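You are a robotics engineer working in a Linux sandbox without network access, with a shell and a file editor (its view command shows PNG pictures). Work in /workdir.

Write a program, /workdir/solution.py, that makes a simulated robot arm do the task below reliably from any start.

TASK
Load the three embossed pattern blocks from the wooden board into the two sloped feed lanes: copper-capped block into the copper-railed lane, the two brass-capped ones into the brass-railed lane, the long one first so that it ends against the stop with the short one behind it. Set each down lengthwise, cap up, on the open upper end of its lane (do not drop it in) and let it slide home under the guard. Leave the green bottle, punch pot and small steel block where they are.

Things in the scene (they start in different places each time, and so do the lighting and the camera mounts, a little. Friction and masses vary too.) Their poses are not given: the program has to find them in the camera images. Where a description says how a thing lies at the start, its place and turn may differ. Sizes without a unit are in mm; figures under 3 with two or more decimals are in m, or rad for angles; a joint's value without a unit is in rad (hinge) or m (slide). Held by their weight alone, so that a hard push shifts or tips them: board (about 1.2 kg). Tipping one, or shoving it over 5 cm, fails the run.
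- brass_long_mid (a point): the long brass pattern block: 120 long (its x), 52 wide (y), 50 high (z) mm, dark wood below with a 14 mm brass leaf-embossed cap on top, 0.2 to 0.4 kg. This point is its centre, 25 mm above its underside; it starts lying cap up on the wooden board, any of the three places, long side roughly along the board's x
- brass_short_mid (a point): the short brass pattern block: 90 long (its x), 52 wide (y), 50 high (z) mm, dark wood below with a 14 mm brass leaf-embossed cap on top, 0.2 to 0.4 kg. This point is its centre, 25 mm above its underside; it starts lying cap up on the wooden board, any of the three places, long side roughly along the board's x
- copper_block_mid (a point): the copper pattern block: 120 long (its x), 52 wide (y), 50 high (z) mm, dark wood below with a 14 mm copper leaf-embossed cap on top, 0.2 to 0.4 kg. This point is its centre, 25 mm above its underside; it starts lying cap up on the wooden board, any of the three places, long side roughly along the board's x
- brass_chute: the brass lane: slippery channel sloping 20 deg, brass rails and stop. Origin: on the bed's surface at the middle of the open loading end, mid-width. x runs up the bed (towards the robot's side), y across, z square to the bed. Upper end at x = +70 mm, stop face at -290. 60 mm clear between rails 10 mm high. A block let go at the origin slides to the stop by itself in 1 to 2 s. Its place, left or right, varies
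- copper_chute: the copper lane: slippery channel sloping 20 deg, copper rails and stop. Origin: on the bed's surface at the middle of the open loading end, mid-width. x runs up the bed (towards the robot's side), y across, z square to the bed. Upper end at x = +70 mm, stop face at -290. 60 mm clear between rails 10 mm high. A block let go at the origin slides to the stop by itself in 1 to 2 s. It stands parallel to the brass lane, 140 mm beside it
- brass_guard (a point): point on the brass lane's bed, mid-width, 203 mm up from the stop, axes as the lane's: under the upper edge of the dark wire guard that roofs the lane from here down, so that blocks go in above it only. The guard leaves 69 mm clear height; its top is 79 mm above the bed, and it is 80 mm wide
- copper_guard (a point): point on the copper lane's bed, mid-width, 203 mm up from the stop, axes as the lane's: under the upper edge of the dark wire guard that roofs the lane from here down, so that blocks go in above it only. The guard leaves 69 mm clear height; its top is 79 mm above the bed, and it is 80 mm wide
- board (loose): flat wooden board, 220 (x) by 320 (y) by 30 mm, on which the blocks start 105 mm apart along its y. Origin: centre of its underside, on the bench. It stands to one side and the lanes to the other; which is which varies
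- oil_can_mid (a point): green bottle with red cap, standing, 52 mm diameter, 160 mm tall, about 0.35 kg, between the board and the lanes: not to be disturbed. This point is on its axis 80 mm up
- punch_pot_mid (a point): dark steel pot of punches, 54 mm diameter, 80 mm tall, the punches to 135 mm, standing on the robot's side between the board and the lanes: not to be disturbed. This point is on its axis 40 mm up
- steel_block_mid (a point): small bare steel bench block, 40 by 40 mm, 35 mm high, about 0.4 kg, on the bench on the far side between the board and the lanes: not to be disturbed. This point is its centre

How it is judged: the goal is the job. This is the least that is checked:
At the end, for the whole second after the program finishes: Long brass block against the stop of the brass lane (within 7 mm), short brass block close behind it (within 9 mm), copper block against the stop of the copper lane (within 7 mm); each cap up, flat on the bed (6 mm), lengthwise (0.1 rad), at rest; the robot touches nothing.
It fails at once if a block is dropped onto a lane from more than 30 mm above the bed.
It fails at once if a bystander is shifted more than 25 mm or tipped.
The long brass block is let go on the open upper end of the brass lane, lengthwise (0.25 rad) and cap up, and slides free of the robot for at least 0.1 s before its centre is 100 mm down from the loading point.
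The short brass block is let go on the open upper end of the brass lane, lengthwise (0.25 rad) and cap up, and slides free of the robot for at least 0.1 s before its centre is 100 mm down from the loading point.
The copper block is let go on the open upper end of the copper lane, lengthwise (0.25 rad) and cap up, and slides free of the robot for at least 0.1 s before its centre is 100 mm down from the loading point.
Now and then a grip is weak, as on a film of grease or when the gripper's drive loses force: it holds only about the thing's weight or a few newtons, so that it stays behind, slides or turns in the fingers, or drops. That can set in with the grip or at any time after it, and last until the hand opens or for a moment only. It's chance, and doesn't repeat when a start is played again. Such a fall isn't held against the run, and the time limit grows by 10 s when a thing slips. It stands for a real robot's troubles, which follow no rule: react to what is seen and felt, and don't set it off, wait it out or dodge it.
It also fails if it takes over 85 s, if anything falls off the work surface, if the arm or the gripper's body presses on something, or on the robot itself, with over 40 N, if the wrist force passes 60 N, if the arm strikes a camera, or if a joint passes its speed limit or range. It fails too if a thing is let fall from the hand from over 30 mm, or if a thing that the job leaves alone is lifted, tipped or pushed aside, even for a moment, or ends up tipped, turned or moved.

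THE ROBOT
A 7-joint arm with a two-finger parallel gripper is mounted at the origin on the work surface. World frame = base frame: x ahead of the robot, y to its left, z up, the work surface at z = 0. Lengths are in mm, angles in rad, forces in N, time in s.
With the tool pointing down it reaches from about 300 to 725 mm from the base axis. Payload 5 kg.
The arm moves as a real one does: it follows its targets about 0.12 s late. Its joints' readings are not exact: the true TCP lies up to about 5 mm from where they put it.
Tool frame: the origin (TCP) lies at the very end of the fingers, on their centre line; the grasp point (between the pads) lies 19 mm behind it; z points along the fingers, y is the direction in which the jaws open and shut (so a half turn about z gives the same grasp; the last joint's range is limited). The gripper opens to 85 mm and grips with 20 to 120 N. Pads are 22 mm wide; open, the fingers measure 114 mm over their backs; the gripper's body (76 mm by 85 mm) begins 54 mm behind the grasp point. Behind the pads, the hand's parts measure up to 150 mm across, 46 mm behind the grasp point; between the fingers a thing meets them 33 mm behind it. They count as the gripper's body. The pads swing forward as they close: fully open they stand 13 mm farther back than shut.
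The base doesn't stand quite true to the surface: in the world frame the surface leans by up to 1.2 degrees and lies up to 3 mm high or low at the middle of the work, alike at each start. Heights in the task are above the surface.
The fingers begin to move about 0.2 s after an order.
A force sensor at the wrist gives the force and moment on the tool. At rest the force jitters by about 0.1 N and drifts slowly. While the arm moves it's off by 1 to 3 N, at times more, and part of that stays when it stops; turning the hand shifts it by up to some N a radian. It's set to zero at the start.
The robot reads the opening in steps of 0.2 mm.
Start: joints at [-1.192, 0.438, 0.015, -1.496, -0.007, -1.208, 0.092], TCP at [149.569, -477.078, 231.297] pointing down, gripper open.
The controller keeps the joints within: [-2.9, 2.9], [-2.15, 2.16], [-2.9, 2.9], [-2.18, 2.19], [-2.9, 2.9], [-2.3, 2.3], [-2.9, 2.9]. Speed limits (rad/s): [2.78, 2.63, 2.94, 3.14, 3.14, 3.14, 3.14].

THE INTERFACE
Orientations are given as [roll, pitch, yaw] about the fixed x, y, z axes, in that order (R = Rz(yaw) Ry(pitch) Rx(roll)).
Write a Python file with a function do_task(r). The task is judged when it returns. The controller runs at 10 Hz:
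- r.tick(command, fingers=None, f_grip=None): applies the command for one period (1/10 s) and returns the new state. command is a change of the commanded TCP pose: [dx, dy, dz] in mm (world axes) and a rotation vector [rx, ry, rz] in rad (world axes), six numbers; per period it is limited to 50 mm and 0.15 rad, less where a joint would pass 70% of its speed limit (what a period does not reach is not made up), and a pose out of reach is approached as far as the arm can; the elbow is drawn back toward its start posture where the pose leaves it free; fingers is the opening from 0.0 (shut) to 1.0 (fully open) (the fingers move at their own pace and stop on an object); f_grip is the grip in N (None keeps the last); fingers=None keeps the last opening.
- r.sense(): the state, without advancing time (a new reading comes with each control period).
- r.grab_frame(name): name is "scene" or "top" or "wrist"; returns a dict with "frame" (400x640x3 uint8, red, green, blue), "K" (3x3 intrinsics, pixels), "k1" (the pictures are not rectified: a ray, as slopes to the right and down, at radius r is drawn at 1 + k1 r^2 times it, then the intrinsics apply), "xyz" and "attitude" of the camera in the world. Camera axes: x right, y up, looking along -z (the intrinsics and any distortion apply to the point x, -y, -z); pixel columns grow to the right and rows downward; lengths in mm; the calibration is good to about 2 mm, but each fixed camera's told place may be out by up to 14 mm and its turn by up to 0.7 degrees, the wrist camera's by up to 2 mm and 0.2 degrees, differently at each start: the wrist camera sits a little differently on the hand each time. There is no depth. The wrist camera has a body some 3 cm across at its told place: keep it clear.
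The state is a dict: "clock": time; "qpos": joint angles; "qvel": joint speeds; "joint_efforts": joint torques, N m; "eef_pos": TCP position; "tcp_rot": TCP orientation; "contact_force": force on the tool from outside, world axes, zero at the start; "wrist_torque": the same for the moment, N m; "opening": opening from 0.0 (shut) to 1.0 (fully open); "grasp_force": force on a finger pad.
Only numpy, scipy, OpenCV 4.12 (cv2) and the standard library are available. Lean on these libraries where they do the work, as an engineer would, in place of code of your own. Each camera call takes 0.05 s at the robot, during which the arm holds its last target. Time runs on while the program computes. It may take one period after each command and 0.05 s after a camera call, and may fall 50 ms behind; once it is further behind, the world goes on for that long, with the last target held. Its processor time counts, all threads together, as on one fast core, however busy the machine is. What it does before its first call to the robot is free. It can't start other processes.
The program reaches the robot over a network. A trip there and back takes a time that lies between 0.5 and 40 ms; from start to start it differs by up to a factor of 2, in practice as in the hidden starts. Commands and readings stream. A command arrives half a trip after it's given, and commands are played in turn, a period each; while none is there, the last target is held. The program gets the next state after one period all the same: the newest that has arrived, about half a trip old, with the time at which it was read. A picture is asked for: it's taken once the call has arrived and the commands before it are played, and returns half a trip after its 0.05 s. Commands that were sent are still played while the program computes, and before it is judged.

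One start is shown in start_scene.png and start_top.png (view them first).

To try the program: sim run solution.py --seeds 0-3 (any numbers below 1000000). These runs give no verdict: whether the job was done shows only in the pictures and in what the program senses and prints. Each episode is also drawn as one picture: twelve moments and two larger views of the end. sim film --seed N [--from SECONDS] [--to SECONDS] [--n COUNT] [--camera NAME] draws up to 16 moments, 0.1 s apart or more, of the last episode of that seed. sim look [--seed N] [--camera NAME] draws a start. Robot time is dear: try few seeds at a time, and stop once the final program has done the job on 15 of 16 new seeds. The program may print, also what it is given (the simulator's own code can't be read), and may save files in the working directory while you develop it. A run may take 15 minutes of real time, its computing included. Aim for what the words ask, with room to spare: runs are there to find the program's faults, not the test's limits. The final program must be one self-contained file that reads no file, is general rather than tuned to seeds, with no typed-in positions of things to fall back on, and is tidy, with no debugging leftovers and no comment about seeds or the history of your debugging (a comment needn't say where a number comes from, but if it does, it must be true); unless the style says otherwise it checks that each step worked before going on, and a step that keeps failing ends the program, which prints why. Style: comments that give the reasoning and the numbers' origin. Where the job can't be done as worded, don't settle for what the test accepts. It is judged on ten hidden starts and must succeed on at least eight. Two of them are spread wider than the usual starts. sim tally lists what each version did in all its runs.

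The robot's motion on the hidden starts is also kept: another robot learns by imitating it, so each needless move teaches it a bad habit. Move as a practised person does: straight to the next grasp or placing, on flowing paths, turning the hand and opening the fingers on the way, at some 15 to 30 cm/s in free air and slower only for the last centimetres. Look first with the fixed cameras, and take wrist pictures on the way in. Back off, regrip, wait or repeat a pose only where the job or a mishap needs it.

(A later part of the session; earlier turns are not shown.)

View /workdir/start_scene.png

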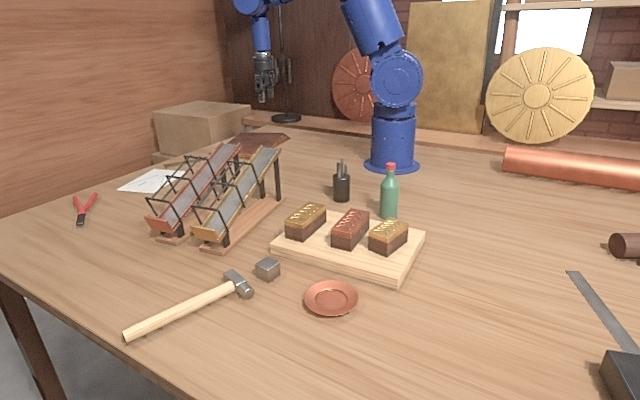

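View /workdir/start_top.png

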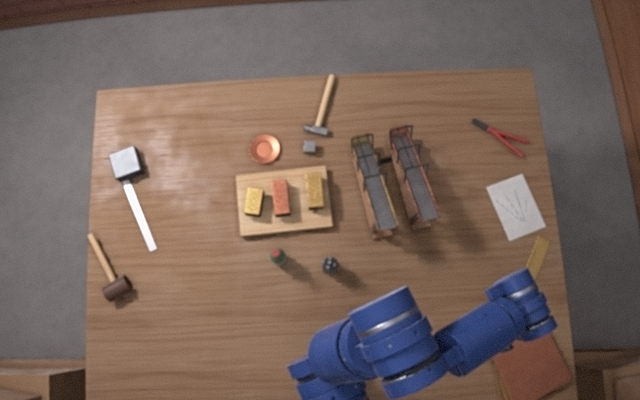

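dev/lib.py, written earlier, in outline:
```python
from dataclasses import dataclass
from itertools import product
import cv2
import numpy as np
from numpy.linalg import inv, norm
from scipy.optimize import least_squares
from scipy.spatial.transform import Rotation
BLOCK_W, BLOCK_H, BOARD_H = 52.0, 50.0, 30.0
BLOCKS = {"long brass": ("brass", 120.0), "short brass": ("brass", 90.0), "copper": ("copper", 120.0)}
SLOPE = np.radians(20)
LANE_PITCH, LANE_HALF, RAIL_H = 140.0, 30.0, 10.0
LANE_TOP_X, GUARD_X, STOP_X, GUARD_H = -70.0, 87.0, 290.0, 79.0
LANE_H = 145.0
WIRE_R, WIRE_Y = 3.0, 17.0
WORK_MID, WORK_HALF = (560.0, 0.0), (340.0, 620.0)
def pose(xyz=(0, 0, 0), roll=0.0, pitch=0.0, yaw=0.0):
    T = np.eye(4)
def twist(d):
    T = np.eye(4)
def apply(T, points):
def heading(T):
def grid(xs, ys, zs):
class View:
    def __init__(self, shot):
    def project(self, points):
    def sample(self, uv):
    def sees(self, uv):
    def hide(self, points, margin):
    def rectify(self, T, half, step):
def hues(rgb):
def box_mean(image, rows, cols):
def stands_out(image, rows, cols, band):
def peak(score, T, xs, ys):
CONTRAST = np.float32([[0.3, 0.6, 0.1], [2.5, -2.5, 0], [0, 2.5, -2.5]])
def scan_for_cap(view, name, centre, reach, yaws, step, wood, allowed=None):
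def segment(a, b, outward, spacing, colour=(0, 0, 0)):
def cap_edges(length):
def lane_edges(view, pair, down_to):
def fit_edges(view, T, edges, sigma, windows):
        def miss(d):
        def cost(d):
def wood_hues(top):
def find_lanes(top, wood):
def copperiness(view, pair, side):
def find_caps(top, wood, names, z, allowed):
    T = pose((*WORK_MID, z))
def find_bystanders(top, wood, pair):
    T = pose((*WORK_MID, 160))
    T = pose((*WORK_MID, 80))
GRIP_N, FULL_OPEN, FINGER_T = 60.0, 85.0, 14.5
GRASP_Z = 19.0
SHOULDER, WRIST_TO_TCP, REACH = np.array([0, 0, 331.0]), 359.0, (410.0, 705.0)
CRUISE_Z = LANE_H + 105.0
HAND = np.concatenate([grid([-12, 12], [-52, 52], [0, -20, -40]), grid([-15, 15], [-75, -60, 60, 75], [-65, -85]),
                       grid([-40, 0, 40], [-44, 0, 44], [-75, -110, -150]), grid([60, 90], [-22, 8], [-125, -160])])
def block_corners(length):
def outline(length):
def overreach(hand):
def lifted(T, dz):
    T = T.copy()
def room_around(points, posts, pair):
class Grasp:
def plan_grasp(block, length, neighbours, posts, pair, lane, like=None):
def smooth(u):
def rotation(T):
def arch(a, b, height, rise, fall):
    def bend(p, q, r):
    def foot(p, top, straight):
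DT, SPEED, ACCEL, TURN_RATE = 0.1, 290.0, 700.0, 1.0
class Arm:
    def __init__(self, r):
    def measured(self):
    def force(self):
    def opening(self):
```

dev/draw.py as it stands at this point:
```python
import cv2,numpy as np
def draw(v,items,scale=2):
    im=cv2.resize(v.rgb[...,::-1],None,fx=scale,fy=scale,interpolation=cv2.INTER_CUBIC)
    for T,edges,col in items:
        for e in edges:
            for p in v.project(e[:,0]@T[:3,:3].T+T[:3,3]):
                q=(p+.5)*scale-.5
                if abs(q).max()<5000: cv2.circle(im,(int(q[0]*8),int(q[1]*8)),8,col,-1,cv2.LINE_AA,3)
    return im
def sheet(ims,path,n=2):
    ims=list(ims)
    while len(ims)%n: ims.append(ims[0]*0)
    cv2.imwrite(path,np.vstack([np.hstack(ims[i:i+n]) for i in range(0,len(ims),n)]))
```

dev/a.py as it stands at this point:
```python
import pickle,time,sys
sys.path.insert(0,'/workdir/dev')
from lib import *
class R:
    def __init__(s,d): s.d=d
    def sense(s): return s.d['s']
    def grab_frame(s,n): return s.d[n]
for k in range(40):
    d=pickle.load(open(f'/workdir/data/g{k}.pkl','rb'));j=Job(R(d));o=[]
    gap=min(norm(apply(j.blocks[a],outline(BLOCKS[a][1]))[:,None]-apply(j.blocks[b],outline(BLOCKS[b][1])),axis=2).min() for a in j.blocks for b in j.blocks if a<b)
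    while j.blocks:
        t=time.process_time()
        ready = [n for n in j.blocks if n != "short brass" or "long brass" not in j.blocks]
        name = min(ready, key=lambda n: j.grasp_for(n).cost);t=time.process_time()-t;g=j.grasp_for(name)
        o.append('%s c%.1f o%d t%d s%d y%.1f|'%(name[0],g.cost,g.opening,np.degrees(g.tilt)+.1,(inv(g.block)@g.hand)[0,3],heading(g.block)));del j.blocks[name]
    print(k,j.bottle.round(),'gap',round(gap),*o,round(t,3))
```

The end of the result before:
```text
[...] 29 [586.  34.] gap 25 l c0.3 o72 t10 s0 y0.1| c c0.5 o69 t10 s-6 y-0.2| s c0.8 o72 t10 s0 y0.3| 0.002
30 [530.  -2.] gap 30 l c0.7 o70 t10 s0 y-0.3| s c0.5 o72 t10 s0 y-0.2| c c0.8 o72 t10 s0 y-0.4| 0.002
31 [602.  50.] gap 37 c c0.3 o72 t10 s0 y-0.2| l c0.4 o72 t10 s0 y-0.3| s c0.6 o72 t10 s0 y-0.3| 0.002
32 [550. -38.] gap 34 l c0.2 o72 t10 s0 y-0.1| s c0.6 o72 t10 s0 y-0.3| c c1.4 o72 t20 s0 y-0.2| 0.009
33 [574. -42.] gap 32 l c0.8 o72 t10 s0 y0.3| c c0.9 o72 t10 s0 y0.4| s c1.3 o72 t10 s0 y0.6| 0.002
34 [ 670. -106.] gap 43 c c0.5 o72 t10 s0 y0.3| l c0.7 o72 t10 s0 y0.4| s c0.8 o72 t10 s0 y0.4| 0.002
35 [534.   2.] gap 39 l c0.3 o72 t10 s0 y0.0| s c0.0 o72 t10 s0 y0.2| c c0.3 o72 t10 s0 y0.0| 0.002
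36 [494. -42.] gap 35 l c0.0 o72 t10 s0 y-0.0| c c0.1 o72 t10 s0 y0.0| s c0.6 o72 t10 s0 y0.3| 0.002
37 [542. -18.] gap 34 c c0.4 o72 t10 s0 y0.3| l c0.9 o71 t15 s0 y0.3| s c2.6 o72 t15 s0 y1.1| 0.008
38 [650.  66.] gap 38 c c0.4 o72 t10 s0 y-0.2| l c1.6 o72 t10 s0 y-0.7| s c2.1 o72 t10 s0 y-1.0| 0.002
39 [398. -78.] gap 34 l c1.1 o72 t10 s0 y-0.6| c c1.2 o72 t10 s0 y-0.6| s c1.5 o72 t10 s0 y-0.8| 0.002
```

```bash
cd /workdir; cat > dev/show.py <<'E'
import pickle,sys
sys.path.insert(0,'/workdir/dev')
from lib import *
from draw import *
R=pickle.load(open(f'/workdir/data/r{sys.argv[1]}.pkl','rb'))
lo,hi=(map(float,sys.argv[2:4]) if len(sys.argv)>2 else (0,999))
mount=None;ims=[]
for i,(n,t,f) in enumerate(R['shots']):
    v=View(f);v.rgb=f['frame'].copy();items=[]
    if n=='wrist' and mount is None:
        s=R['ticks'][0][2];mount=inv(pose(s['eef_pos'],*s['tcp_rot']))@v.T
    if not lo<=t<=hi or i<2: continue
    for k,j,name,T,sc,m,nn,free in R['dbg']:
        if j!=i: continue
        if k=='lanes': items.append((T,lane_edges(v,T,200),(0,255,0)));v.rgb[free==0,2]=110
        if k=='block': items.append((T,cap_edges(BLOCKS[name][1]),(255,0,0)))
        if k=='held': items.append((v.T@inv(mount)@T,cap_edges(BLOCKS[name][1]),(0,0,255)))
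    im=draw(v,items,1);cv2.putText(im,'%d %.1f'%(i,t),(5,20),0,.6,(0,255,255),2);ims.append(im)
sheet(ims[:21],'/workdir/pics/a.png',3)
E
sim run dev/t.py --seeds 3-4
```

```text
seed 3: ran (32.42 s, 0.28 s of it while the program computed)
  peaks (forces smoothed over 0.04 s; joint_speed as a share of its limit): {'wrist_N': 25.47, 'joint_speed': 0.28}
  printed:
       block long brass [575.6  54.2  27.3] [ 0.   0.  -9.6] 1.43 [36 36  4 23] [38 38  7 23]
       block copper [552.9 154.9  28.4] [  0.    0.  -12.9] 0.7 [34 19 21 23] [37 38 21 23]
       block short brass [565.5 255.2  26.4] [ 0.   0.  -3.5] 0.77 [21 14 20 23] [28 28 23 23]
       block long brass [574.   52.8  24.7] [ 0.   0.  -9.9] 9 [34 38  0  9] [38 38  0 23]
    long brass grasp 0.0 72 10
       lanes  [ 495.7 -241.3  142. ] [ 0.2 19.8  2.1] 0 [49 48  0 14  2 17  0 12] [53 52  0 18 20 19  0 17]
       lanes  [ 494.7 -242.9  143.6] [ 0.6 19.5  2.3] 0 [11 18  0 15 38 32  0 11] [20 20  0 18 45 47 13 18]
      z 10.0 [-4.8 -0.8 13.8] [ 0.1 -0.4  0.1]
      z 8.0 [-4.3 -1.4 10.9] [-0.1 -0.5  0.2]
      z 6.0 [-3.5 -1.6  9. ] [0.  0.4 0.5]
      z 4.0 [-3.1 -1.9  7.1] [0.2 0.2 0.3]
      z 3.3 [-2.9 -2.3  4.9] [ 0.1 -0.1  0.4]
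      z 2.6 [-2.3 -1.7  3.6] [ 0.1  0.2 -0. ]
      z 1.9 [-1.4 -0.9  3.1] [ 0.4 -0.1  0.4]
      z 1.2 [-0.8 -0.5  2.7] [0.5 0.3 0.3]
      z 0.5 [-0.6 -0.4  2. ] [0.4 0.  0.2]
      z -0.2 [-0.4 -0.4  1.3] [0.  0.4 0.2]
      z -0.9 [-0.1 -0.4  0.6] [0.3 0.4 0.1]
      z -1.6 [ 0.1 -0.4 -0.1] [0.  0.4 0.1]
      z -2.3 [ 0.3 -0.4 -0.8] [0.5 0.2 0.2]
      z -3.0 [ 0.6 -0.4 -1.4] [0.4 0.6 0.2]
      z -3.7 [ 0.8 -0.4 -2.1] [0.4 0.  0.1]
      z -4.4 [ 1.  -0.4 -2.7] [0.1 0.2 0.2]
      z -5.1 [ 1.3 -0.4 -3.4] [-0.   0.1  0.3]
      z -5.8 [ 1.5 -0.4 -4.1] [0.1 0.1 0.2]
      z -6.5 [ 1.7 -0.4 -4.7] [0.3 0.1 0.3]
        [0.1 0.4 0.2] 51.1
        [0.3 0.1 0.2] 51.1
        [0.3 0.1 2.8] 60.4
        [0.3 0.1 3.1] 71.7
       block short brass [565.  262.   28.2] [ 0.   0.  -5.5] 1.44 [27 19  8 22] [28 28 10 23]
       block copper [552.6 160.7  27.3] [  0.    0.  -12.2] 1.54 [37 34 23 20] [38 38 23 23]
       block short brass [564.6 259.7  26.9] [ 0.   0.  -4.7] 9 [26 15 23 16] [28 28 23 23]
    short brass grasp 0.0 72 10
       lanes  [ 496.1 -242.6  139.7] [ 0.3 19.2  2.4] 0 [32 43 11 15 20  1  0 14] [51 49 13 18 29 29  0 18]
       lanes  [ 494.6 -243.   143.4] [ 0.5 19.2  2.3] 0 [ 8 24  0 15 36 26  0 13] [25 25  0 18 43 45 13 18]
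      z 10.0 [-3.1  1.6 13.8] [0.3 0.1 0.4]
      z 8.0 [-2.2  1.6 11. ] [-0.9  1.4  0.7]
      z 6.0 [-1.8  0.9  9.3] [-0.7  0.5  0.5]
      z 4.0 [-1.5  0.4  7.4] [-0.5  0.4  0.5]
      z 3.3 [-1.2  0.1  5.4] [ 0.  -0.3  0.7]
      z 2.6 [-1.3 -0.1  3.9] [0.1 0.6 0.4]
      z 1.9 [-1.3 -0.6  3.2] [-0.2  0.8  0.8]
      z 1.2 [-1.4 -1.1  2.6] [-0.2  0.8  0.5]
      z 0.5 [-1.5 -1.4  2. ] [0.1 0.7 0.3]
      z -0.2 [-1.6 -1.8  1.2] [-0.2  0.7  0.6]
      z -0.9 [-1.7 -2.1  0.5] [-0.5  0.6  0.3]
      z -1.6 [-1.7 -2.3 -0.2] [-0.7  0.2  0.6]
      z -2.3 [-0.7 -1.6 -0.8] [-0.2  0.8  0.7]
      z -3.0 [ 0.3 -0.7 -1.4] [-0.3  0.7  0.5]
      z -3.7 [ 0.7 -0.5 -2.1] [-0.2  0.6  0.2]
      z -4.4 [ 0.8 -0.6 -2.8] [-0.3  0.2  0.8]
      z -5.1 [ 1.1 -0.6 -3.4] [-0.6  0.2  0.7]
      z -5.8 [ 1.4 -0.5 -4.1] [-0.5  0.4  0.6]
      z -6.5 [ 1.7 -0.4 -4.7] [0.2 0.5 0.4]
        [0.3 0.6 1.7] 50.9
        [0.6 0.9 4.9] 50.9
        [-0.2  0.3  3.1] 60.4
        [-0.3  0.3  3.5] 71.7
       block copper [552.8 162.4  20.6] [  0.    0.  -12.8] 1.32 [29 35  0 16] [30 36  0 23]
       block copper [552.9 158.8  17.6] [  0.    0.  -12.6] 9 [31 28  0 11] [38 38  0 23]
    copper grasp 0.0 72 10
       lanes  [ 496.7 -242.1  138.1] [ 0.7 19.4  2.5] 0 [10 40 13  0 30 43 13  9] [31 53 13  0 53 53 13 18]
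       lanes  [ 496.1 -242.4  139.6] [ 0.6 19.3  2.5] 0 [19 31 13  6 11 11  0 14] [46 44 13 15 20 20  0 18]
      z 10.0 [-3.3  2.7 13.7] [ 0.1  0.  -0.5]
      z 8.0 [-2.3  2.5 10.9] [ 0.6  0.1 -0.2]
      z 6.0 [-2.1  1.1  9.2] [ 0.6  0.1 -0.3]
      z 4.0 [-2.1 -0.1  7.3] [ 0.5  0.  -0.3]
      z 3.3 [-1.6 -0.4  5.3] [ 0.8 -0.1 -0. ]
      z 2.6 [-1.4 -0.4  3.8] [ 0.2 -0.  -0.3]
      z 1.9 [-1.1 -0.5  3.2] [ 0.3  0.4 -0.3]
      z 1.2 [-1.  -0.7  2.7] [0.2 0.3 0.1]
      z 0.5 [-0.9 -0.9  2. ] [ 0.3  0.2 -0.3]
      z -0.2 [-0.7 -1.   1.3] [ 0.1  0.2 -0.7]
      z -0.9 [-0.6 -1.2  0.6] [ 0.3 -0.2 -0.3]
      z -1.6 [-0.4 -1.3 -0.1] [ 0.1 -0.1  0. ]
      z -2.3 [-0.3 -1.4 -0.8] [ 0.4 -0.2 -0.2]
      z -3.0 [-0.1 -1.6 -1.4] [ 0.5 -0.1 -0.3]
      z -3.7 [ 0.  -1.7 -2.1] [ 0.2 -0.  -0.1]
      z -4.4 [ 0.2 -1.8 -2.8] [ 0.5 -0.  -0.4]
      z -5.1 [ 0.4 -1.9 -3.4] [ 0.3 -0.5 -0.3]
      z -5.8 [ 1.  -1.2 -4.1] [0.2 0.  0.4]
      z -6.5 [ 1.7 -0.5 -4.7] [ 0.6  0.4 -0.3]
        [ 0.4  0.2 -0.2] 0.0
        [ 0.3 -0.1 -0.4] 0.0
        [ 0.6  0.1 -0.1] 9.5
        [0.3 0.  0.1] 24.4
    REC 1
seed 4: ran (31.17 s, 0.26 s of it while the program computed)
  peaks (forces smoothed over 0.04 s; joint_speed as a share of its limit): {'wrist_N': 44.29, 'joint_speed': 0.35}
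  printed:
       block copper [ 497.4 -122.3   24. ] [0.  0.  2.3] 1.25 [36 37 22 23] [38 38 23 23]
       block long brass [ 489.2 -250.2   23.4] [0.  0.  9.3] 1.53 [34 32 23 19] [38 38 23 23]
       block short brass [467.5 -31.9  21. ] [0.  0.  2.4] 1.48 [28 28 19 20] [28 28 23 23]
       block copper [ 496.9 -122.3   21.8] [0.  0.  3.2] 9 [33 31 21 23] [38 38 23 23]
    copper grasp 0.0 72 10
       lanes  [527.5 280.4 147.9] [ 0.6 20.  -7.6] 0 [46 25 13  7 40  3 10  0] [51 52 13 18 51 15 12  0]
       lanes  [528.3 281.6 146.8] [ 0.9 20.2 -7.6] 0 [16  0  0  6 29 27 13  7] [20 21  0 18 45 46 13 18]
      z 10.0 [-4.3 -1.2 13.4] [ 1.3 -0.7  1. ]
      z 8.0 [-3.4 -0.8 11.2] [ 1.  -1.2  1.1]
      z 6.0 [-2.9  0.   9.5] [ 0.4 -1.1  1.2]
      z 4.0 [-2.3  0.1  7.5] [ 0.5 -1.   1.2]
      z 3.3 [-1.7 -0.2  5.4] [ 1.5 -1.   1.5]
      z 2.6 [-1.3 -0.4  3.9] [ 0.7 -0.9  1.3]
      z 1.9 [-1.  -0.3  3.2] [ 0.5 -0.9  1.2]
      z 1.2 [-0.7 -0.2  2.7] [ 0.7 -0.7  1.5]
      z 0.5 [-0.5 -0.3  2.1] [ 0.9 -0.8  1.3]
      z -0.2 [-0.3 -0.3  1.3] [ 1.  -0.9  1.1]
      z -0.9 [-0.1 -0.3  0.6] [ 1.1 -0.5  1.1]
      z -1.6 [ 0.2 -0.3 -0.1] [ 0.5 -0.5  1.2]
      z -2.3 [ 0.4 -0.3 -0.7] [ 0.6 -1.1  1. ]
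      z -3.0 [ 0.7 -0.4 -1.4] [ 0.8 -1.1  1.1]
      z -3.7 [ 0.9 -0.4 -2. ] [ 0.8 -0.5  1.5]
      z -4.4 [ 1.1 -0.4 -2.7] [ 0.3 -0.7  1.1]
      z -5.1 [ 1.4 -0.4 -3.3] [ 0.2 -0.8  1.7]
      z -5.8 [ 1.6 -0.4 -4. ] [ 0.6 -1.2  1.4]
      z -6.5 [ 2.  -0.4 -4.5] [ 2.2 -1.4  8.6]
        [ 2.5 -1.3  9.8] 51.1
        [ 2.4 -1.1  9.7] 51.1
        [ 0.7 -1.1  4.1] 60.6
        [ 0.7 -1.   4.7] 71.9
       block long brass [ 487.1 -251.6   22.2] [0.  0.  9.2] 1.04 [19 27  1 15] [21 28  1 23]
       block short brass [466.2 -34.7  22.7] [0.  0.  2.7] 1.24 [12 28  2 23] [12 28  2 23]
       block long brass [ 486.5 -252.8   19.2] [0.  0.  9.2] 9 [33 32  0 23] [33 33  0 23]
    long brass grasp 1.0 72 20
       lanes  [523.9 281.4 151.8] [ 2.  19.8 -7.1] 0 [13 15  0 12 13  9  0 12] [20 20  0 18 52 52  0 18]
       lanes  [523.7 282.5 154. ] [ 1.9 19.7 -7.4] 0 [20  0  0 12 15 22  0 14] [51 45  0 18 22 40  0 18]
      z 10.0 [-4.1 -0.8 13.7] [ 0.7 -1.5 -0.4]
      z 8.0 [-2.6 -1.2 11.5] [ 1.  -0.4  0.1]
      z 6.0 [-2.5 -0.2  9.6] [0.1 0.1 0.7]
      z 4.0 [-2.1  0.   7.7] [0.1 0.2 0.8]
      z 3.3 [-1.5 -0.2  5.5] [0.1 0.2 0.3]
      z 2.6 [-1.2 -0.4  3.9] [0.1 0.1 0. ]
      z 1.9 [-0.9 -0.3  3.2] [0.1 0.3 0.6]
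      z 1.2 [-0.7 -0.2  2.7] [0.1 0.3 0.3]
      z 0.5 [-0.5 -0.2  2.1] [0.3 0.  0.5]
      z -0.2 [-0.3 -0.3  1.3] [0.4 0.3 0.4]
      z -0.9 [-0.  -0.3  0.6] [ 0.4 -0.   0.3]
      z -1.6 [ 0.2 -0.3 -0.1] [0.5 0.4 0.3]
      z -2.3 [ 0.4 -0.4 -0.7] [0.2 0.2 0.6]
      z -3.0 [ 0.6 -0.4 -1.4] [ 0.1  0.6 -0.1]
      z -3.7 [ 0.9 -0.4 -2. ] [0.3 0.3 0.1]
      z -4.4 [ 1.1 -0.4 -2.7] [ 0.2 -0.1  0.4]
      z -5.1 [ 1.3 -0.4 -3.4] [ 0.4 -0.1  0.2]
      z -5.8 [ 1.6 -0.5 -4. ] [-0.2 -0.4 -0.3]
      z -6.5 [ 1.8 -0.5 -4.7] [ 0.  -0.1  0.4]
        [0.  0.1 0.2] 51.1
        [0.1 0.2 0.2] 51.1
        [-0.1  0.   2.7] 60.6
        [ 0.2 -0.   2.7] 71.9
       block short brass [466.5 -34.7  22.2] [0.  0.  2.1] 1.21 [12 28  5 23] [12 28  6 23]
       block short brass [466.4 -35.2  21. ] [0.  0.  1.9] 9 [25 25  0 23] [25 25  0 23]
    short brass grasp 4.8 72 15
       lanes  [523.7 282.6 154.1] [ 1.9 19.6 -7.4] 0 [23 30  0 13  0 27  0  9] [35 35  0 18 52 53 13 18]
       lanes  [525.1 282.6 154.1] [ 1.7 19.5 -7.6] 0 [27  0  0 12 26  9  0 15] [49 43  0 18 31 32  0 18]
      z 10.0 [-5.4  0.1 13.2] [-0.3 -0.4  0.5]
      z 8.0 [-4.2  0.3 11.1] [-0.5 -1.2  1.2]
      z 6.0 [-3.4  0.4  9.6] [-0.2 -0.6  1.4]
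      z 4.0 [-2.7  0.3  7.5] [ 0.2 -1.3  1.4]
      z 3.3 [-2.7  1.   5. ] [-0.5 -0.8  1.1]
      z 2.6 [-2.9  1.6  3.2] [-0.1 -0.7  1.5]
      z 1.9 [-2.2  1.3  2.7] [-0.6 -0.6  1.9]
      z 1.2 [-1.3  0.4  2.4] [-0.2 -0.9  1.5]
      z 0.5 [-0.6 -0.1  2. ] [-0.3 -0.9  1.1]
      z -0.2 [-0.3 -0.3  1.4] [-0.1 -0.6  1.2]
      z -0.9 [-0.1 -0.2  0.8] [-0.6 -1.1  1.1]
      z -1.6 [ 0.1 -0.2  0.3] [-0.6 -0.7  1.2]
      z -2.3 [ 0.3 -0.3 -0.4] [ 0.  -0.7  1.3]
      z -3.0 [ 0.7 -0.4 -1.6] [ 0.2 -0.9  1.3]
      z -3.7 [ 0.9 -0.5 -2.6] [-0.  -0.8  1.4]
      z -4.4 [ 1.1 -0.5 -3.1] [-0.5 -0.7  1.5]
      z -5.1 [ 1.4 -0.5 -3.6] [-0.  -0.5  1.4]
      z -5.8 [ 1.6 -0.5 -4. ] [-0.4 -0.6  1.3]
      z -6.5 [ 1.8 -0.4 -4.5] [-0.1 -0.6  1.2]
        [-0.2 -0.6  1.4] 51.1
        [-0.2 -0.7  1.2] 51.1
        [-0.1 -0.8  4.4] 60.4
        [-0.2 -0.8  4.6] 71.9
    REC 0
seed 3 drawn, picture: /workdir/pics/film_44_3.png
seed 4 drawn, picture: /workdir/pics/film_44_4.png
2 run
```

```bash
cd /workdir; python3 dev/show.py 1; cat > dev/log.py <<'E'
import pickle,sys,numpy as np
from scipy.spatial.transform import Rotation as Ro
np.set_printoptions(precision=1,suppress=True,linewidth=200)
R=pickle.load(open(f'/workdir/data/r{sys.argv[1]}.pkl','rb'));lo,hi=map(float,sys.argv[2:4])
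p=np.array([149.569,-477.078,231.297])
for c,f,s in R['ticks']:
    p=p+c[:3]
    if lo<=s['clock']<=hi: print('%.2f'%s['clock'],s['eef_pos'].round(0),'err',s['eef_pos']-p,'v%3d'%(np.linalg.norm(c[:3])*10),'F',s['contact_force'],'M',(s['wrist_torque']*100).round(),'o %.1f g %.1f'%(s['opening']*85,s['grasp_force']),f and round(f*85))
E
python3 dev/log.py 1 19.5 28
```

View /workdir/pics/a.png

```text
19.55 [ 503. -313.  156.] err [-0. -0.  1.] v  6 F [-0.3  0.1 -2.9] M [  0. -18.  -0.] o 50.9 g 62.7 0.0
19.65 [ 503. -313.  155.] err [-0.  -0.   0.3] v  0 F [-0.2  0.2 -1.6] M [  0. -19.   1.] o 50.9 g 62.8 72
19.75 [ 504. -313.  155.] err [ 0.1 -0.1  0.1] v  0 F [0.1 0.4 1.6] M [-3. -5.  0.] o 50.9 g 63.4 72
19.85 [ 504. -313.  155.] err [ 0.2 -0.1  0.1] v  0 F [-0.6 -0.1 -0.2] M [  1. -10.  -0.] o 60.4 g 0.0 72
19.95 [ 504. -313.  155.] err [ 0.2 -0.   0. ] v  0 F [-0.7 -0.1  0.2] M [ -0. -11.  -1.] o 71.7 g 0.0 72
20.05 [ 503. -313.  155.] err [-0.2 -0.1 -5.2] v 49 F [-1.   0.1 -0. ] M [ 0. -9. -1.] o 71.9 g 0.0 72
20.15 [ 503. -313.  154.] err [ -0.1   0.2 -16.6] v113 F [-0.4 -0.7 -0.7] M [ -2. -16.   0.] o 71.9 g 0.0 72
20.25 [ 500. -311.  159.] err [ -3.4   1.7 -29.8] v180 F [-1.  -0.4 -1.7] M [  1. -10.  -1.] o 71.9 g 0.0 72
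20.35 [ 501. -312.  175.] err [ -2.9  -5.4 -37.5] v244 F [-1.1  0.1 -1.8] M [ -3. -12.   1.] o 71.9 g 0.0 72
20.45 [ 502. -310.  197.] err [ -4.3 -23.2 -35.6] v279 F [-1.3 -1.9  0.4] M [-5. -9.  1.] o 71.9 g 0.0 72
20.55 [ 503. -301.  218.] err [ -6.  -40.6 -25.1] v281 F [-0.9 -2.7  0.9] M [-10.  -3.   2.] o 71.9 g 0.0 72
20.65 [ 510. -279.  235.] err [ -1.9 -45.6 -13.4] v282 F [-0.2 -1.5  0.1] M [ -6. -11.   1.] o 71.9 g 0.0 72
20.75 [ 512. -247.  244.] err [ -3.2 -42.2  -6.6] v282 F [-2.5 -1.4  1. ] M [ 3. -4.  0.] o 71.9 g 0.0 72
20.85 [ 515. -218.  247.] err [ -2.9 -41.3  -3.2] v282 F [-0.3 -0.7  1. ] M [ 1. -7. -2.] o 71.9 g 0.0 72
20.95 [ 517. -190.  249.] err [ -3.3 -41.7  -2. ] v282 F [ 0.8 -0.3  1.3] M [ 1. -5.  0.] o 71.9 g 0.0 72
21.05 [ 520. -163.  249.] err [ -3.4 -41.9  -1.9] v282 F [-2.2  0.7 -1.5] M [ 1. -5.  0.] o 71.9 g 0.0 72
21.15 [ 523. -134.  249.] err [ -3.3 -41.7  -1.9] v282 F [-0.9  0.7  0.4] M [ 1. -4. -0.] o 71.9 g 0.0 72
21.25 [ 526. -106.  249.] err [ -3.2 -41.7  -1.7] v282 F [-0.9  1.6 -0.5] M [ 2. -2.  0.] o 71.9 g 0.0 72
21.35 [529. -78. 249.] err [ -3.  -41.7  -1.6] v282 F [-1.3  1.4 -1.4] M [ 1. -1.  1.] o 71.9 g 0.0 72
21.45 [532. -50. 249.] err [ -2.9 -41.6  -1.4] v282 F [-1.8  1.8  0.4] M [-0.  2.  0.] o 71.9 g 0.0 72
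21.55 [535. -21. 249.] err [ -2.9 -40.8  -1.5] v282 F [-3.2  1.5 -0.1] M [ 1.  2. -0.] o 71.9 g 0.0 72
21.65 [538.   9. 249.] err [ -3.2 -39.   -1.5] v282 F [-0.9  0.6  0.1] M [ 4.  5. -0.] o 71.9 g 0.0 72
21.75 [541.  37. 249.] err [ -3.1 -38.8   1.6] v282 F [-1.5  0.4  0.4] M [ 1.  7. -1.] o 71.9 g 0.0 72
21.85 [544.  65. 247.] err [ -2.6 -37.2   8.9] v281 F [ 1.1 -0.3  0.6] M [ 2.  7. -0.] o 71.9 g 0.0 72
22.03 [547. 106. 242.] err [ -2.1 -19.5  19.4] v281 F [-1.8  0.9 -0.9] M [ 5. 15.  0.] o 71.9 g 0.0 72
22.13 [552. 120. 234.] err [  0.9 -23.3  33.1] v278 F [-0.2 -1.8  0.6] M [-2.  7. -1.] o 71.9 g 0.0 72
22.23 [554. 137. 215.] err [  2.  -16.1  38.8] v263 F [-1.   0.3  0.2] M [ 4. 11.  1.] o 71.9 g 0.0 72
22.33 [554. 152. 191.] err [ 1.4 -6.7 38.6] v248 F [-3.9  2.5  0.5] M [ 8. 12.  1.] o 71.9 g 0.0 72
22.43 [554. 160. 166.] err [ 1.1 -0.9 36.2] v228 F [-1.3 -0.3  0.6] M [ 6. 14.  1.] o 71.9 g 0.0 72
22.61 [552. 163. 131.] err [-0.9  1.2 22.3] v205 F [-0.6 -0.5  0.3] M [ 2. 19. -1.] o 71.9 g 0.0 72
22.71 [555. 165. 120.] err [ 2.4  3.5 29. ] v182 F [ 0.1 -0.3  1.6] M [ 5. 10.  0.] o 71.9 g 0.0 72
22.81 [556. 165. 103.] err [ 2.7  4.7 27.8] v158 F [-0.8 -0.3 -0. ] M [ 5. 13.  1.] o 71.9 g 0.0 72
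22.91 [555. 164.  85.] err [ 1.8  4.7 22.7] v130 F [-1.2  0.9  0.4] M [ 3. 13.  1.] o 71.9 g 0.0 72
23.01 [554. 162.  70.] err [ 1.3  3.9 17.6] v100 F [ 0.4 -0.4 -0.9] M [ 3. 13.  0.] o 71.9 g 0.0 72
23.11 [554. 161.  58.] err [ 1.5  2.5 13.2] v 72 F [-1.3  0.6 -0.7] M [ 4. 12.  1.] o 71.9 g 0.0 72
23.21 [554. 159.  49.] err [1.1 0.5 9.1] v 47 F [-0.5 -0.   0.3] M [ 3. 13.  0.] o 71.9 g 0.0 72
23.31 [554. 158.  43.] err [ 0.9 -0.3  5.7] v 28 F [ 0.3 -0.  -0.2] M [ 3. 14. -0.] o 71.9 g 0.0 72
23.41 [554. 158.  39.] err [ 0.7 -0.1  1.9] v  0 F [-0.3 -0.2 -0.5] M [ 4. 13.  0.] o 71.9 g 0.0 0.0
23.51 [553. 159.  38.] err [0.2 0.3 0.4] v  0 F [-0.7  0.  -0.5] M [ 4. 13. -1.] o 71.9 g 0.0 0.0
23.61 [553. 159.  38.] err [0.  0.2 0.4] v  0 F [-0.5  0.1 -0.2] M [ 4. 13. -0.] o 62.8 g 0.0 0.0
23.71 [553. 158.  38.] err [ 0.2 -0.1  0.8] v  0 F [-2.5  2.5 35.9] M [123. -86.  13.] o 51.3 g 64.2 0.0
23.81 [553. 158.  38.] err [ 0.1 -0.1 -4.1] v 49 F [ 2.3  2.1 12.2] M [ 69. -71.   2.] o 51.3 g 61.5 0.0
23.91 [553. 158.  38.] err [ -0.4  -0.2 -15.8] v115 F [ 2.4  1.1 -0.3] M [ 15. -23.   1.] o 51.1 g 63.1 0.0
24.01 [547. 156.  41.] err [ -5.5  -2.6 -30.8] v183 F [-1.1 -0.4 -3.1] M [17. 21. -1.] o 51.7 g 13.3 0.0
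24.11 [548. 156.  57.] err [ -4.7  -2.8 -39.7] v251 F [-0.6  0.6 -1.3] M [ 0. 15. -1.] o 51.7 g 7.2 0.0
24.29 [553. 157.  96.] err [  0.3  -1.5 -29.7] v284 F [0.1 0.5 0.3] M [8. 8. 1.] o 35.7 g 0.0 0.0
24.39 [550. 155. 112.] err [ -3.   -1.5 -41.9] v284 F [-1.3 -0.2 -1.3] M [ 4. 17.  0.] o 19.6 g 0.0 0.0
24.49 [549. 154. 138.] err [ -2.2   4.5 -44.1] v284 F [-2.1  0.8  1.1] M [ 7. 12.  0.] o 3.6 g 0.0 0.0
24.59 [550. 151. 167.] err [  0.5  13.9 -40.2] v284 F [-0.4  1.1  1.9] M [ 8. 10.  1.] o 0.0 g 0.0 0.0
24.69 [549. 142. 194.] err [  2.7  23.8 -33.6] v283 F [ 1.7 -1.   2.2] M [9. 9. 0.] o 0.0 g 0.0 0.0
24.79 [547. 126. 217.] err [  4.6  32.4 -24.5] v284 F [-1.2  1.3  1.1] M [7. 9. 1.] o 0.0 g 0.0 0.0
24.89 [544. 104. 234.] err [  5.9  37.4 -14.7] v284 F [-0.9  0.9  1.1] M [6. 7. 1.] o 0.0 g 0.0 0.0
24.99 [540.  77. 244.] err [ 6.5 38.9 -6.5] v284 F [-0.8  2.4  1.2] M [4. 5. 1.] o 0.0 g 0.0 0.0
25.09 [535.  49. 249.] err [ 6.4 38.8 -1.8] v285 F [ 0.6  0.8 -0.3] M [ 3.  2. -0.] o 0.0 g 0.0 0.0
25.19 [530.  20. 253.] err [ 6.5 38.4  2.3] v285 F [0.  0.5 1.6] M [ 2.  1. -0.] o 0.0 g 0.0 0.0
25.29 [526.  -8. 254.] err [ 6.6 38.3  3.9] v285 F [0.6 0.4 0.8] M [ 1. -0. -0.] o 0.0 g 0.0 0.0
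25.47 [520. -47. 253.] err [ 5.1 26.2  2.6] v277 F [-0.   0.2  1.1] M [-2. -6. -0.] o 0.0 g 0.0 0.0
25.57 [516. -62. 252.] err [ 4.8 36.2  4.7] v253 F [-0.8  1.7  1.9] M [ 6. -3. -1.] o 0.0 g 0.0 0.0
25.67 [513. -85. 252.] err [ 5.5 35.6  8.8] v230 F [ 0.3 -1.4  0.5] M [ 1. -7. -1.] o 0.0 g 0.0 0.0
25.77 [ 510. -110.  248.] err [ 5.  30.3 12.3] v208 F [-1.3  0.4  1.4] M [-2. -7. -1.] o 0.0 g 0.0 0.0
25.87 [ 507. -131.  241.] err [ 3.9 24.6 15.6] v186 F [-1.  -1.   0.2] M [ -2. -10.   0.] o 0.0 g 0.0 0.0
25.97 [ 502. -148.  232.] err [ 0.5 18.4 19.2] v164 F [-0.3 -1.  -1.8] M [-2. -8.  0.] o 0.0 g 0.0 0.0
26.15 [ 502. -166.  215.] err [ 1.1  5.4 15.5] v138 F [0.  0.5 0.4] M [-2. -9.  1.] o 0.0 g 0.0 0.0
26.25 [ 503. -168.  207.] err [ 3.   4.2 17.1] v105 F [0.1 0.1 1.1] M [ -0. -12.  -0.] o 0.0 g 0.0 0.0
26.35 [ 502. -170.  195.] err [ 1.9  2.9 13.5] v 81 F [ 0.2 -0.2 -0.4] M [ -0. -10.   0.] o 0.0 g 0.0 0.0
26.45 [ 500. -170.  184.] err [0.7 2.8 9.4] v 64 F [-0.1  0.4 -0.7] M [  1. -10.   0.] o 0.0 g 0.0 0.0
26.55 [ 500. -170.  177.] err [0.8 3.  6.4] v 42 F [-1.1  0.   0. ] M [  1. -11.   0.] o 0.0 g 0.0 0.0
26.65 [ 501. -170.  172.] err [1.2 3.  3.5] v 20 F [-1.   0.  -0.5] M [ -0. -11.  -1.] o 0.0 g 0.0 0.0
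26.75 [ 501. -170.  169.] err [1.3 2.8 2.6] v 20 F [-0.5  0.1 -0.2] M [  2. -11.  -1.] o 0.0 g 0.0 0.0
26.85 [ 500. -171.  168.] err [0.9 1.4 2.9] v 20 F [-0.5  0.1 -0.2] M [  0. -10.  -0.] o 0.0 g 0.0 0.0
26.95 [ 500. -173.  166.] err [0.4 0.2 3.1] v 20 F [-0.6  0.  -0.3] M [  0. -10.  -0.] o 0.0 g 0.0 0.0
27.05 [ 500. -173.  164.] err [ 0.1 -0.   1.7] v  6 F [-0.3 -0.  -0. ] M [  1. -10.  -1.] o 0.0 g 0.0 0.0
27.15 [ 499. -173.  162.] err [-0.1 -0.1  1. ] v  7 F [-0.9  0.  -0.3] M [  0. -11.   1.] o 0.0 g 0.0 0.0
27.25 [ 500. -173.  162.] err [-0.1 -0.2  1. ] v  6 F [-0.8  0.4 -0.3] M [  1. -11.   0.] o 0.0 g 0.0 0.0
27.35 [ 500. -173.  161.] err [-0.1 -0.4  1.1] v  7 F [-0.9  0.3  0.1] M [  2. -10.  -0.] o 0.0 g 0.0 0.0
27.45 [ 499. -173.  160.] err [-0.2 -0.5  1.2] v  6 F [-0.8  0.2 -0.3] M [  1. -10.  -1.] o 0.0 g 0.0 0.0
27.55 [ 499. -173.  160.] err [-0.3 -0.7  1.1] v  6 F [-1.1  0.2 -0.7] M [  1. -11.  -1.] o 0.0 g 0.0 0.0
27.65 [ 499. -174.  159.] err [-0.4 -0.8  1.1] v  7 F [-0.9 -0.2 -0.3] M [  0. -11.   1.] o 0.0 g 0.0 0.0
27.75 [ 499. -174.  158.] err [-0.5 -1.   1.1] v  6 F [-1.  -0.1  0.1] M [  1. -10.   0.] o 0.0 g 0.0 0.0
27.85 [ 499. -174.  158.] err [-0.5 -1.1  1.1] v  7 F [-0.8 -0.2 -0.1] M [  1. -11.   0.] o 0.0 g 0.0 0.0
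27.95 [ 499. -174.  157.] err [-0.6 -1.2  1.2] v  6 F [-0.6 -0.  -0.3] M [  1. -11.  -1.] o 0.0 g 0.0 0.0
```

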